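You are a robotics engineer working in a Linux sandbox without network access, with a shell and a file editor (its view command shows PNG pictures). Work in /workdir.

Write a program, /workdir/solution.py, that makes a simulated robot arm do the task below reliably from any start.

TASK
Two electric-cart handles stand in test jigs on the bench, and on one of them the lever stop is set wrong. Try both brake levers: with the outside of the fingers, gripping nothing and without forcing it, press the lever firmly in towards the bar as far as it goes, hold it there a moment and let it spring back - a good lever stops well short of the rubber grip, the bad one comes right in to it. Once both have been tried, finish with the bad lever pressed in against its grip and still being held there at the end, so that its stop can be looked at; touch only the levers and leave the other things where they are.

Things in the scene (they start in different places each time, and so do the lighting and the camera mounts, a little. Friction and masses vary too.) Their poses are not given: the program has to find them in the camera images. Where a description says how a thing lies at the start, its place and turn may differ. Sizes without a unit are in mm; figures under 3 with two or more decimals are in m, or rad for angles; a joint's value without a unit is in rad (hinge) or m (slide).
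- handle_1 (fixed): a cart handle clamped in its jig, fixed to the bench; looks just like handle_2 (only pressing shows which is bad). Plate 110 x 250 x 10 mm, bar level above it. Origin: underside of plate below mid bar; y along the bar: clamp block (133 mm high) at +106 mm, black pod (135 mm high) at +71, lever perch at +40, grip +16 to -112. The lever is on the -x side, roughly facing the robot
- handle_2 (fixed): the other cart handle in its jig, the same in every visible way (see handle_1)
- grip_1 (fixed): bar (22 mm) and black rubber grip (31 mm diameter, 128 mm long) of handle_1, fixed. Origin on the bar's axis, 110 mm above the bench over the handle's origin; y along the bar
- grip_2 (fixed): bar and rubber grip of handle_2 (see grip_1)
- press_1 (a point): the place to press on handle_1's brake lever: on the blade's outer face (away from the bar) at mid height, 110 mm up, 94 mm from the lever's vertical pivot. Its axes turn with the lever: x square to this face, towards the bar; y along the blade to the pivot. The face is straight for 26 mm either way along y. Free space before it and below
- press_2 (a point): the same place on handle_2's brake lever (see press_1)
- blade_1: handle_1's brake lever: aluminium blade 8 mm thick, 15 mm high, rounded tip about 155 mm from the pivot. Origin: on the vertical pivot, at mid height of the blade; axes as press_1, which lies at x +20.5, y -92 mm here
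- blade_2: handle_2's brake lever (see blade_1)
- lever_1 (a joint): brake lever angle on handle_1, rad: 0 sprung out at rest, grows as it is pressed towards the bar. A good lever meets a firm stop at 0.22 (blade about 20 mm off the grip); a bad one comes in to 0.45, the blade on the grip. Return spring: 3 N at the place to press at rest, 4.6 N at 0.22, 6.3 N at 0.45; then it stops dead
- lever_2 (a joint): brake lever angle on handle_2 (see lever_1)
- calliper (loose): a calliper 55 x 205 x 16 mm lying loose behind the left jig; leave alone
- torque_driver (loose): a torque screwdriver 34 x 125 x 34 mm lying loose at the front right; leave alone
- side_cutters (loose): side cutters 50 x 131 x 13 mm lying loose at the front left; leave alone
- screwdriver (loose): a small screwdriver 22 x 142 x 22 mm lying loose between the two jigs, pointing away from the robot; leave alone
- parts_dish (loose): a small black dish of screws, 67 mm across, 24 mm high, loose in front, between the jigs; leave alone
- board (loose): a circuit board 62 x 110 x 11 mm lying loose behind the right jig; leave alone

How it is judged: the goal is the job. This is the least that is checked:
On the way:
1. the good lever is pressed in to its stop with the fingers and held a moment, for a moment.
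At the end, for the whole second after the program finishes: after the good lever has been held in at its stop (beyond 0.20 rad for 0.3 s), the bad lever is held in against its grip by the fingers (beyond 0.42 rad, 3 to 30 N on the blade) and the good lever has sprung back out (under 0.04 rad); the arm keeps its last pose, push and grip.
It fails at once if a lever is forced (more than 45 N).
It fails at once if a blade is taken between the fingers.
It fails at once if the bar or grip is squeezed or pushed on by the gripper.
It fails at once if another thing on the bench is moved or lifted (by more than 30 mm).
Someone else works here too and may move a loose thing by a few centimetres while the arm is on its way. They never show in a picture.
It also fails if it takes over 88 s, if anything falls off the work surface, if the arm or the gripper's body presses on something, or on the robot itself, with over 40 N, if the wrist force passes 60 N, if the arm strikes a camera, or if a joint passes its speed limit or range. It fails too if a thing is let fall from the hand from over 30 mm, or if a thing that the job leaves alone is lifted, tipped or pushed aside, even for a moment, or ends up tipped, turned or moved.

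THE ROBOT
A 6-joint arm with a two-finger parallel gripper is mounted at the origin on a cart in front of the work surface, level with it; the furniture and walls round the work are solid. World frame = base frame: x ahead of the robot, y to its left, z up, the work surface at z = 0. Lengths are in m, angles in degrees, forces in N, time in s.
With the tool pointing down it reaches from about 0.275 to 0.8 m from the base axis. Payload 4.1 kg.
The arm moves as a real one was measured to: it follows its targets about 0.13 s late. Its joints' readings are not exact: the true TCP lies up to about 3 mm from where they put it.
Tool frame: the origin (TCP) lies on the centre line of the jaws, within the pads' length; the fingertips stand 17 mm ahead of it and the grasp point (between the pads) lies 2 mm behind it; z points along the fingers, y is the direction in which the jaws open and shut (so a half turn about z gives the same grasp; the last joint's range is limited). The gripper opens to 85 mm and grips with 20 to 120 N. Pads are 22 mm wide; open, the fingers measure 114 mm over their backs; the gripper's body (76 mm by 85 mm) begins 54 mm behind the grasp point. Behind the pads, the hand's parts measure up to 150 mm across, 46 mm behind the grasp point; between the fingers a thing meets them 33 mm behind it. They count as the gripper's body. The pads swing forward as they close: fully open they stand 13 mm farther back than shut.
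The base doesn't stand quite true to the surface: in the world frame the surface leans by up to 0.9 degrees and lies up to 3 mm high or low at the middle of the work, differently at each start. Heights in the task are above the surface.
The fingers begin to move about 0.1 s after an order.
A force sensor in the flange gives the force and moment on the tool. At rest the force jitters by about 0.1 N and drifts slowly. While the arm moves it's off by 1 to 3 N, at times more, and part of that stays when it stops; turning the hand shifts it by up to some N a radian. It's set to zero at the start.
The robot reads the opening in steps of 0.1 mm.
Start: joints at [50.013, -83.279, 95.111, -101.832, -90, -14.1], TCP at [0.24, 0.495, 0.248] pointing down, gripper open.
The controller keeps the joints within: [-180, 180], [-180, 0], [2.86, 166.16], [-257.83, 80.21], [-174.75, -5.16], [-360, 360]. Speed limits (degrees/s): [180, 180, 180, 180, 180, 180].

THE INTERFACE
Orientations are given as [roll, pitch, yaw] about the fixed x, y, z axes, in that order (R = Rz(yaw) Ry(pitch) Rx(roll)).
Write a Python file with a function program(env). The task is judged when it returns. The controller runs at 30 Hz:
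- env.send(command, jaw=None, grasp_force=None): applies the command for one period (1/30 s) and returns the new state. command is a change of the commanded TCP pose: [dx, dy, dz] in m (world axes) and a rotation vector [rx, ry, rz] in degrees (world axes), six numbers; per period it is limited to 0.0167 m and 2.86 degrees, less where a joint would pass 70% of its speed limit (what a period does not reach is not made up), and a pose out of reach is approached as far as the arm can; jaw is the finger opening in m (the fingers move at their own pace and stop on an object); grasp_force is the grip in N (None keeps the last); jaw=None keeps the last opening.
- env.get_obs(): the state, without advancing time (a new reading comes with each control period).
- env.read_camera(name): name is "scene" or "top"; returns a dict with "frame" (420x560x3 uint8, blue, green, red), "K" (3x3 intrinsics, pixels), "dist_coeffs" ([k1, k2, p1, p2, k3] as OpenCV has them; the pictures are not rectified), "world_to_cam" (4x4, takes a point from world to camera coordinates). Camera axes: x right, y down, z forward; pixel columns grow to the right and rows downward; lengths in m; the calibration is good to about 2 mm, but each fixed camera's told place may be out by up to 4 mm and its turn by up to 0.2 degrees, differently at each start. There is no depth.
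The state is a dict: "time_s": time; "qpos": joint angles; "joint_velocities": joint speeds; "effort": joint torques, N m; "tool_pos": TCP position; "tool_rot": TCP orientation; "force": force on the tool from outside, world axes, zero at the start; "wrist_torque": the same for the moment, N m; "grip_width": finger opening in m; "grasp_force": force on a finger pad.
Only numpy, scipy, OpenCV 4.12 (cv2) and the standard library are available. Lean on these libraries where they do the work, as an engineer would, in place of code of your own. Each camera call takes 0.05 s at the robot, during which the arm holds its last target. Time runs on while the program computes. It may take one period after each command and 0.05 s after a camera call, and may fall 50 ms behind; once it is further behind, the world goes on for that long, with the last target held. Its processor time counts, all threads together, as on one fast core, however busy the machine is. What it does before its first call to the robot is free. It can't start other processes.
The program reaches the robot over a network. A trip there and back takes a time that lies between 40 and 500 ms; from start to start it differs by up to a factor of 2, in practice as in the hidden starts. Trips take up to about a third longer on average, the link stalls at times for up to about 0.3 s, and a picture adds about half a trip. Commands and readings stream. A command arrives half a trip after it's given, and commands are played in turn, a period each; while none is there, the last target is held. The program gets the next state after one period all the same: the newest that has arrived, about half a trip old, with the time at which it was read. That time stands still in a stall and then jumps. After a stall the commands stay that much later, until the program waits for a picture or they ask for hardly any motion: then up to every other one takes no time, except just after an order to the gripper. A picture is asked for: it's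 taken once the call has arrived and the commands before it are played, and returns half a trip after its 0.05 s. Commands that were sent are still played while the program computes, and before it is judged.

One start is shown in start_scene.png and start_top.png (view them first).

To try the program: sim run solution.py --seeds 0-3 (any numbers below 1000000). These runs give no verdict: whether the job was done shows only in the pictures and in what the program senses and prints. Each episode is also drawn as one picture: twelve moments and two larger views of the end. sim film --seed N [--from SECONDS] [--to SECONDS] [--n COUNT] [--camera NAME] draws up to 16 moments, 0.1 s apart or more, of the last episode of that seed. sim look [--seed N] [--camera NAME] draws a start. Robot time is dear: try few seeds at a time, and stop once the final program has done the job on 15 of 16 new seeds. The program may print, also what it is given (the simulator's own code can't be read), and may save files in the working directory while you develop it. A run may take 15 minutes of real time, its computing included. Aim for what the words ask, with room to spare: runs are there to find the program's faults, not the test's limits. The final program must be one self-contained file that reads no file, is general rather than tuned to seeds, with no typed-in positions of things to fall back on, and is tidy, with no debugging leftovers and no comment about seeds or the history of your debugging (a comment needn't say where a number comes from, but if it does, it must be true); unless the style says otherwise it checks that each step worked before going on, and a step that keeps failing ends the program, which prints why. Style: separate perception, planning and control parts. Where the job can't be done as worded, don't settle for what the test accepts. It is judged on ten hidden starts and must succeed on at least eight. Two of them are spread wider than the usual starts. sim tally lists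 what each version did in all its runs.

View /workdir/start_scene.png

View /workdir/start_top.png

```bash
cd /workdir; ls -la; sim --help; sim run --help; sim look --help; sim film --help; python -V; nproc
```

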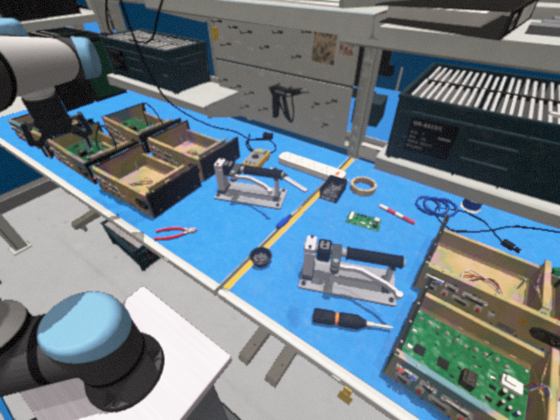

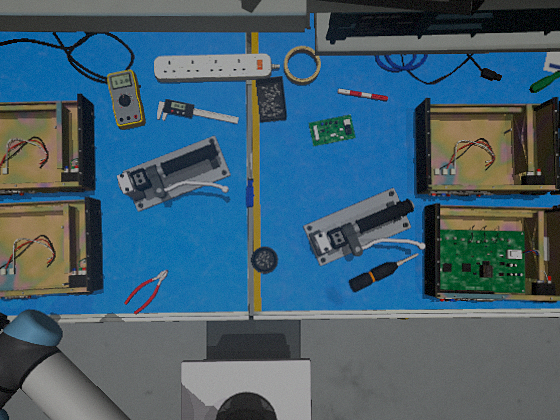

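```text
total 864
drwxr-xr-x  3 agent agent   4096 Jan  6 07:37 .
drwxr-xr-x 23 root  root    4096 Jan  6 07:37 ..
drwxr-xr-x  2 agent agent   4096 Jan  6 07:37 pics
-rw-r--r--  1 agent agent 431342 Jan  1  1970 start_scene.png
-rw-r--r--  1 agent agent 434756 Jan  1  1970 start_top.png
usage: sim [-h] {run,look,film,tally} ...

positional arguments:
  {run,look,film,tally}

options:
  -h, --help            show this help message and exit
usage: sim run [-h] [--seeds SEEDS] [--film] program

positional arguments:
  program

options:
  -h, --help     show this help message and exit
  --seeds SEEDS
  --film
usage: sim look [-h] [--seed SEED] [--camera CAMERA]

options:
  -h, --help       show this help message and exit
  --seed SEED
  --camera CAMERA
usage: sim film [-h] [--seed SEED] [--from START] [--to STOP] [--n N]
                [--camera CAMERA]

options:
  -h, --help       show this help message and exit
  --seed SEED
  --from START
  --to STOP
  --n N
  --camera CAMERA
Python 3.13.15
4
```

```bash
cd /workdir; mkdir -p data; cat > grab.py <<'E'
import numpy as np, pickle, time, os
def program(env):
    o=env.get_obs()
    d={'obs':o}
    for n in ('top','scene'):
        d[n]=[env.read_camera(n) for _ in range(3)]
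    k=len(os.listdir('data'))
    pickle.dump(d,open('data/%03d.pkl'%k,'wb'))
    print(k,o,env.get_obs()['time_s'])
    for n in ('top','scene'):
        print({a:b for a,b in d[n][0].items() if a!='frame'})
E
time sim run grab.py --seeds 0-3; ls data pics; sim look --seed 5 --camera top; sim tally
```

```text
seed 0: ran (2.19 s)
  peaks (forces smoothed over 0.04 s; joint_speed as a share of its limit): {'wrist_N': 0.02, 'joint_speed': 0.0}
  printed:
    1 {'time_s': 0.0, 'qpos': array([  50.01302757,  -83.27941552,   95.11145236, -101.83155975,
            -90.00021046,  -14.1009497 ]), 'joint_velocities': array([ 0.09385326, -0.06381083, -0.15723282, -0.05593646, -0.13998518,
            0.01434019]), 'effort': array([-6.10742226e-02, -2.82377268e+01, -2.26480117e+01, -2.50870057e+00,
           -8.47736074e-03,  1.42322256e-03]), 'tool_pos': array([0.24010485, 0.49480002, 0.24830186]), 'tool_rot': array([1.79999912e+02, 5.13988903e-04, 6.41139773e+01]), 'force': array([0., 0., 0.]), 'wrist_torque': array([-4.54392508e-05, -6.39344776e-04,  3.86746304e-04]), 'grasp_force': 0.0, 'grip_width': 0.085396} 0.8583
    {'K': array([[554.13017232,   0.        , 271.12030955],
           [  0.        , 554.13017232, 210.95744375],
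           [  0.        ,   0.        ,   1.        ]]), 'dist_coeffs': array([0.04808477, 0.        , 0.        , 0.        , 0.        ]), 'world_to_cam': array([[ 0.00410108, -0.99997024, -0.00653517, -0.03282557],
           [-0.99713679, -0.00359582, -0.07553343,  0.53814495],
           [ 0.07550768,  0.00682623, -0.99712185,  1.3681075 ],
           [ 0.        ,  0.        ,  0.        ,  1.        ]])}
    {'K': array([[293.24525831,   0.        , 280.92816215],
           [  0.        , 293.24525831, 209.26182498],
           [  0.        ,   0.        ,   1.        ]]), 'dist_coeffs': array([0.00941346, 0.        , 0.        , 0.        , 0.        ]), 'world_to_cam': array([[ 0.56571655, -0.82399887, -0.03147462, -0.33463746],
           [-0.55428453, -0.35172963, -0.75435729,  0.32811904],
           [ 0.610519  ,  0.4441983 , -0.6557091 ,  0.6093967 ],
           [ 0.        ,  0.        ,  0.        ,  1.        ]])}
seed 1: ran (2.34 s)
  peaks (forces smoothed over 0.04 s; joint_speed as a share of its limit): {'wrist_N': 0.02, 'joint_speed': 0.0}
  printed:
    2 {'time_s': 0.0, 'qpos': array([  50.01371512,  -83.27941552,   95.11076481, -101.83224729,
            -90.00021046,  -14.10026216]), 'joint_velocities': array([-0.01193164,  0.04609314, -0.13648434, -0.0334904 ,  0.19807733,
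            0.12104579]), 'effort': array([-3.97769349e-01, -2.76622560e+01, -2.27323898e+01, -2.53232998e+00,
           -1.01841249e-02,  3.36988717e-03]), 'tool_pos': array([0.24010348, 0.49480835, 0.24830886]), 'tool_rot': array([ 1.79999577e+02, -8.19680374e-04,  6.41139773e+01]), 'force': array([0., 0., 0.]), 'wrist_torque': array([0.00741037, 0.00493996, 0.00279231]), 'grasp_force': 0.0, 'grip_width': 0.085396} 1.0
    {'K': array([[554.13017232,   0.        , 271.12030955],
           [  0.        , 554.13017232, 210.95744375],
           [  0.        ,   0.        ,   1.        ]]), 'dist_coeffs': array([0.04808477, 0.        , 0.        , 0.        , 0.        ]), 'world_to_cam': array([[-0.0192761 , -0.99978232,  0.00798406, -0.04123893],
           [-0.99906834,  0.01895271, -0.03877173,  0.50728601],
           [ 0.03861197, -0.00872399, -0.9992162 ,  1.38083796],
           [ 0.        ,  0.        ,  0.        ,  1.        ]])}
    {'K': array([[293.24525831,   0.        , 280.92816215],
           [  0.        , 293.24525831, 209.26182498],
           [  0.        ,   0.        ,   1.        ]]), 'dist_coeffs': array([0.00941346, 0.        , 0.        , 0.        , 0.        ]), 'world_to_cam': array([[ 0.57414406, -0.8186966 , -0.00971985, -0.34000549],
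           [-0.54417627, -0.37270184, -0.75164189,  0.34733772],
           [ 0.61174405,  0.43684004, -0.65949981,  0.59165668],
           [ 0.        ,  0.        ,  0.        ,  1.        ]])}
seed 2: ran (2.42 s)
  peaks (forces smoothed over 0.04 s; joint_speed as a share of its limit): {'wrist_N': 0.02, 'joint_speed': 0.0}
  printed:
    3 {'time_s': 0.0, 'qpos': array([  50.01371512,  -83.27941552,   95.11145236, -101.83155975,
            -90.00021046,  -14.10026216]), 'joint_velocities': array([-0.05651477, -0.07696458,  0.10990812,  0.09010305,  0.09125787,
           -0.13289816]), 'effort': array([ 1.86356865e-02, -2.83787132e+01, -2.26274007e+01, -2.50296744e+00,
           -6.72889778e-03, -2.59316618e-03]), 'tool_pos': array([0.24009891, 0.4948029 , 0.24830186]), 'tool_rot': array([1.79999912e+02, 5.13987848e-04, 6.41139773e+01]), 'force': array([0., 0., 0.]), 'wrist_torque': array([-0.00011376,  0.00107656,  0.00081183]), 'grasp_force': 0.0, 'grip_width': 0.085396} 1.075
    {'K': array([[554.13017232,   0.        , 271.12030955],
           [  0.        , 554.13017232, 210.95744375],
           [  0.        ,   0.        ,   1.        ]]), 'dist_coeffs': array([0.04808477, 0.        , 0.        , 0.        , 0.        ]), 'world_to_cam': array([[-0.02905809, -0.99946634, -0.01492175, -0.02796643],
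           [-0.99678184,  0.03008933, -0.07430067,  0.52243343],
           [ 0.07471   ,  0.0127147 , -0.99712424,  1.39019169],
           [ 0.        ,  0.        ,  0.        ,  1.        ]])}
    {'K': array([[293.24525831,   0.        , 280.92816215],
           [  0.        , 293.24525831, 209.26182498],
           [  0.        ,   0.        ,   1.        ]]), 'dist_coeffs': array([0.00941346, 0.        , 0.        , 0.        , 0.        ]), 'world_to_cam': array([[ 0.57648906, -0.81709324, -0.00435878, -0.34818331],
           [-0.53793044, -0.37550339, -0.75473707,  0.31746227],
           [ 0.61505382,  0.43744238, -0.65601293,  0.61499458],
           [ 0.        ,  0.        ,  0.        ,  1.        ]])}
seed 3: ran (2.33 s)
  peaks (forces smoothed over 0.04 s; joint_speed as a share of its limit): {'wrist_N': 0.02, 'joint_speed': 0.0}
  printed:
    0 {'time_s': 0.0, 'qpos': array([  50.01371512,  -83.27941552,   95.11076481, -101.83155975,
            -89.99952291,  -14.10026216]), 'joint_velocities': array([-0.08840922,  0.08973088,  0.02161802,  0.05769734, -0.02789293,
           -0.09746283]), 'effort': array([ 4.40722838e-01, -2.85092997e+01, -2.26079504e+01, -2.49369565e+00,
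            1.63781753e-02, -5.95566488e-04]), 'tool_pos': array([0.24009915, 0.49480797, 0.24830766]), 'tool_rot': array([-1.79999589e+02, -3.20346658e-04,  6.41139773e+01]), 'force': array([0., 0., 0.]), 'wrist_torque': array([-0.00583377,  0.00091373,  0.00444723]), 'grasp_force': 0.0, 'grip_width': 0.085396} 0.9833
    {'K': array([[554.13017232,   0.        , 271.12030955],
           [  0.        , 554.13017232, 210.95744375],
           [  0.        ,   0.        ,   1.        ]]), 'dist_coeffs': array([0.04808477, 0.        , 0.        , 0.        , 0.        ]), 'world_to_cam': array([[-0.01248753, -0.99988276, -0.00886144, -0.03545885],
           [-0.9972003 ,  0.01310647, -0.07361921,  0.5180515 ],
           [ 0.07372672,  0.00791731, -0.99724705,  1.38301906],
           [ 0.        ,  0.        ,  0.        ,  1.        ]])}
    {'K': array([[293.24525831,   0.        , 280.92816215],
           [  0.        , 293.24525831, 209.26182498],
           [  0.        ,   0.        ,   1.        ]]), 'dist_coeffs': array([0.00941346, 0.        , 0.        , 0.        , 0.        ]), 'world_to_cam': array([[ 0.61102331, -0.79118249,  0.02609175, -0.34481625],
           [-0.49659713, -0.40876906, -0.76570174,  0.31573953],
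           [ 0.61647531,  0.45490452, -0.64266638,  0.60545118],
           [ 0.        ,  0.        ,  0.        ,  1.        ]])}
4 run
data:
000.pkl
001.pkl
002.pkl
003.pkl

pics:
picture: /workdir/pics/look_1.png
version 1, grab.py: 4 runs, on seeds 0-3; peak wrist force 0 N, highest fall 0 mm, largest shift of a thing to be left alone 0 mm
The program as it stands hasn't run.

real	0m11.380s
user	0m0.028s
sys	0m0.004s
```

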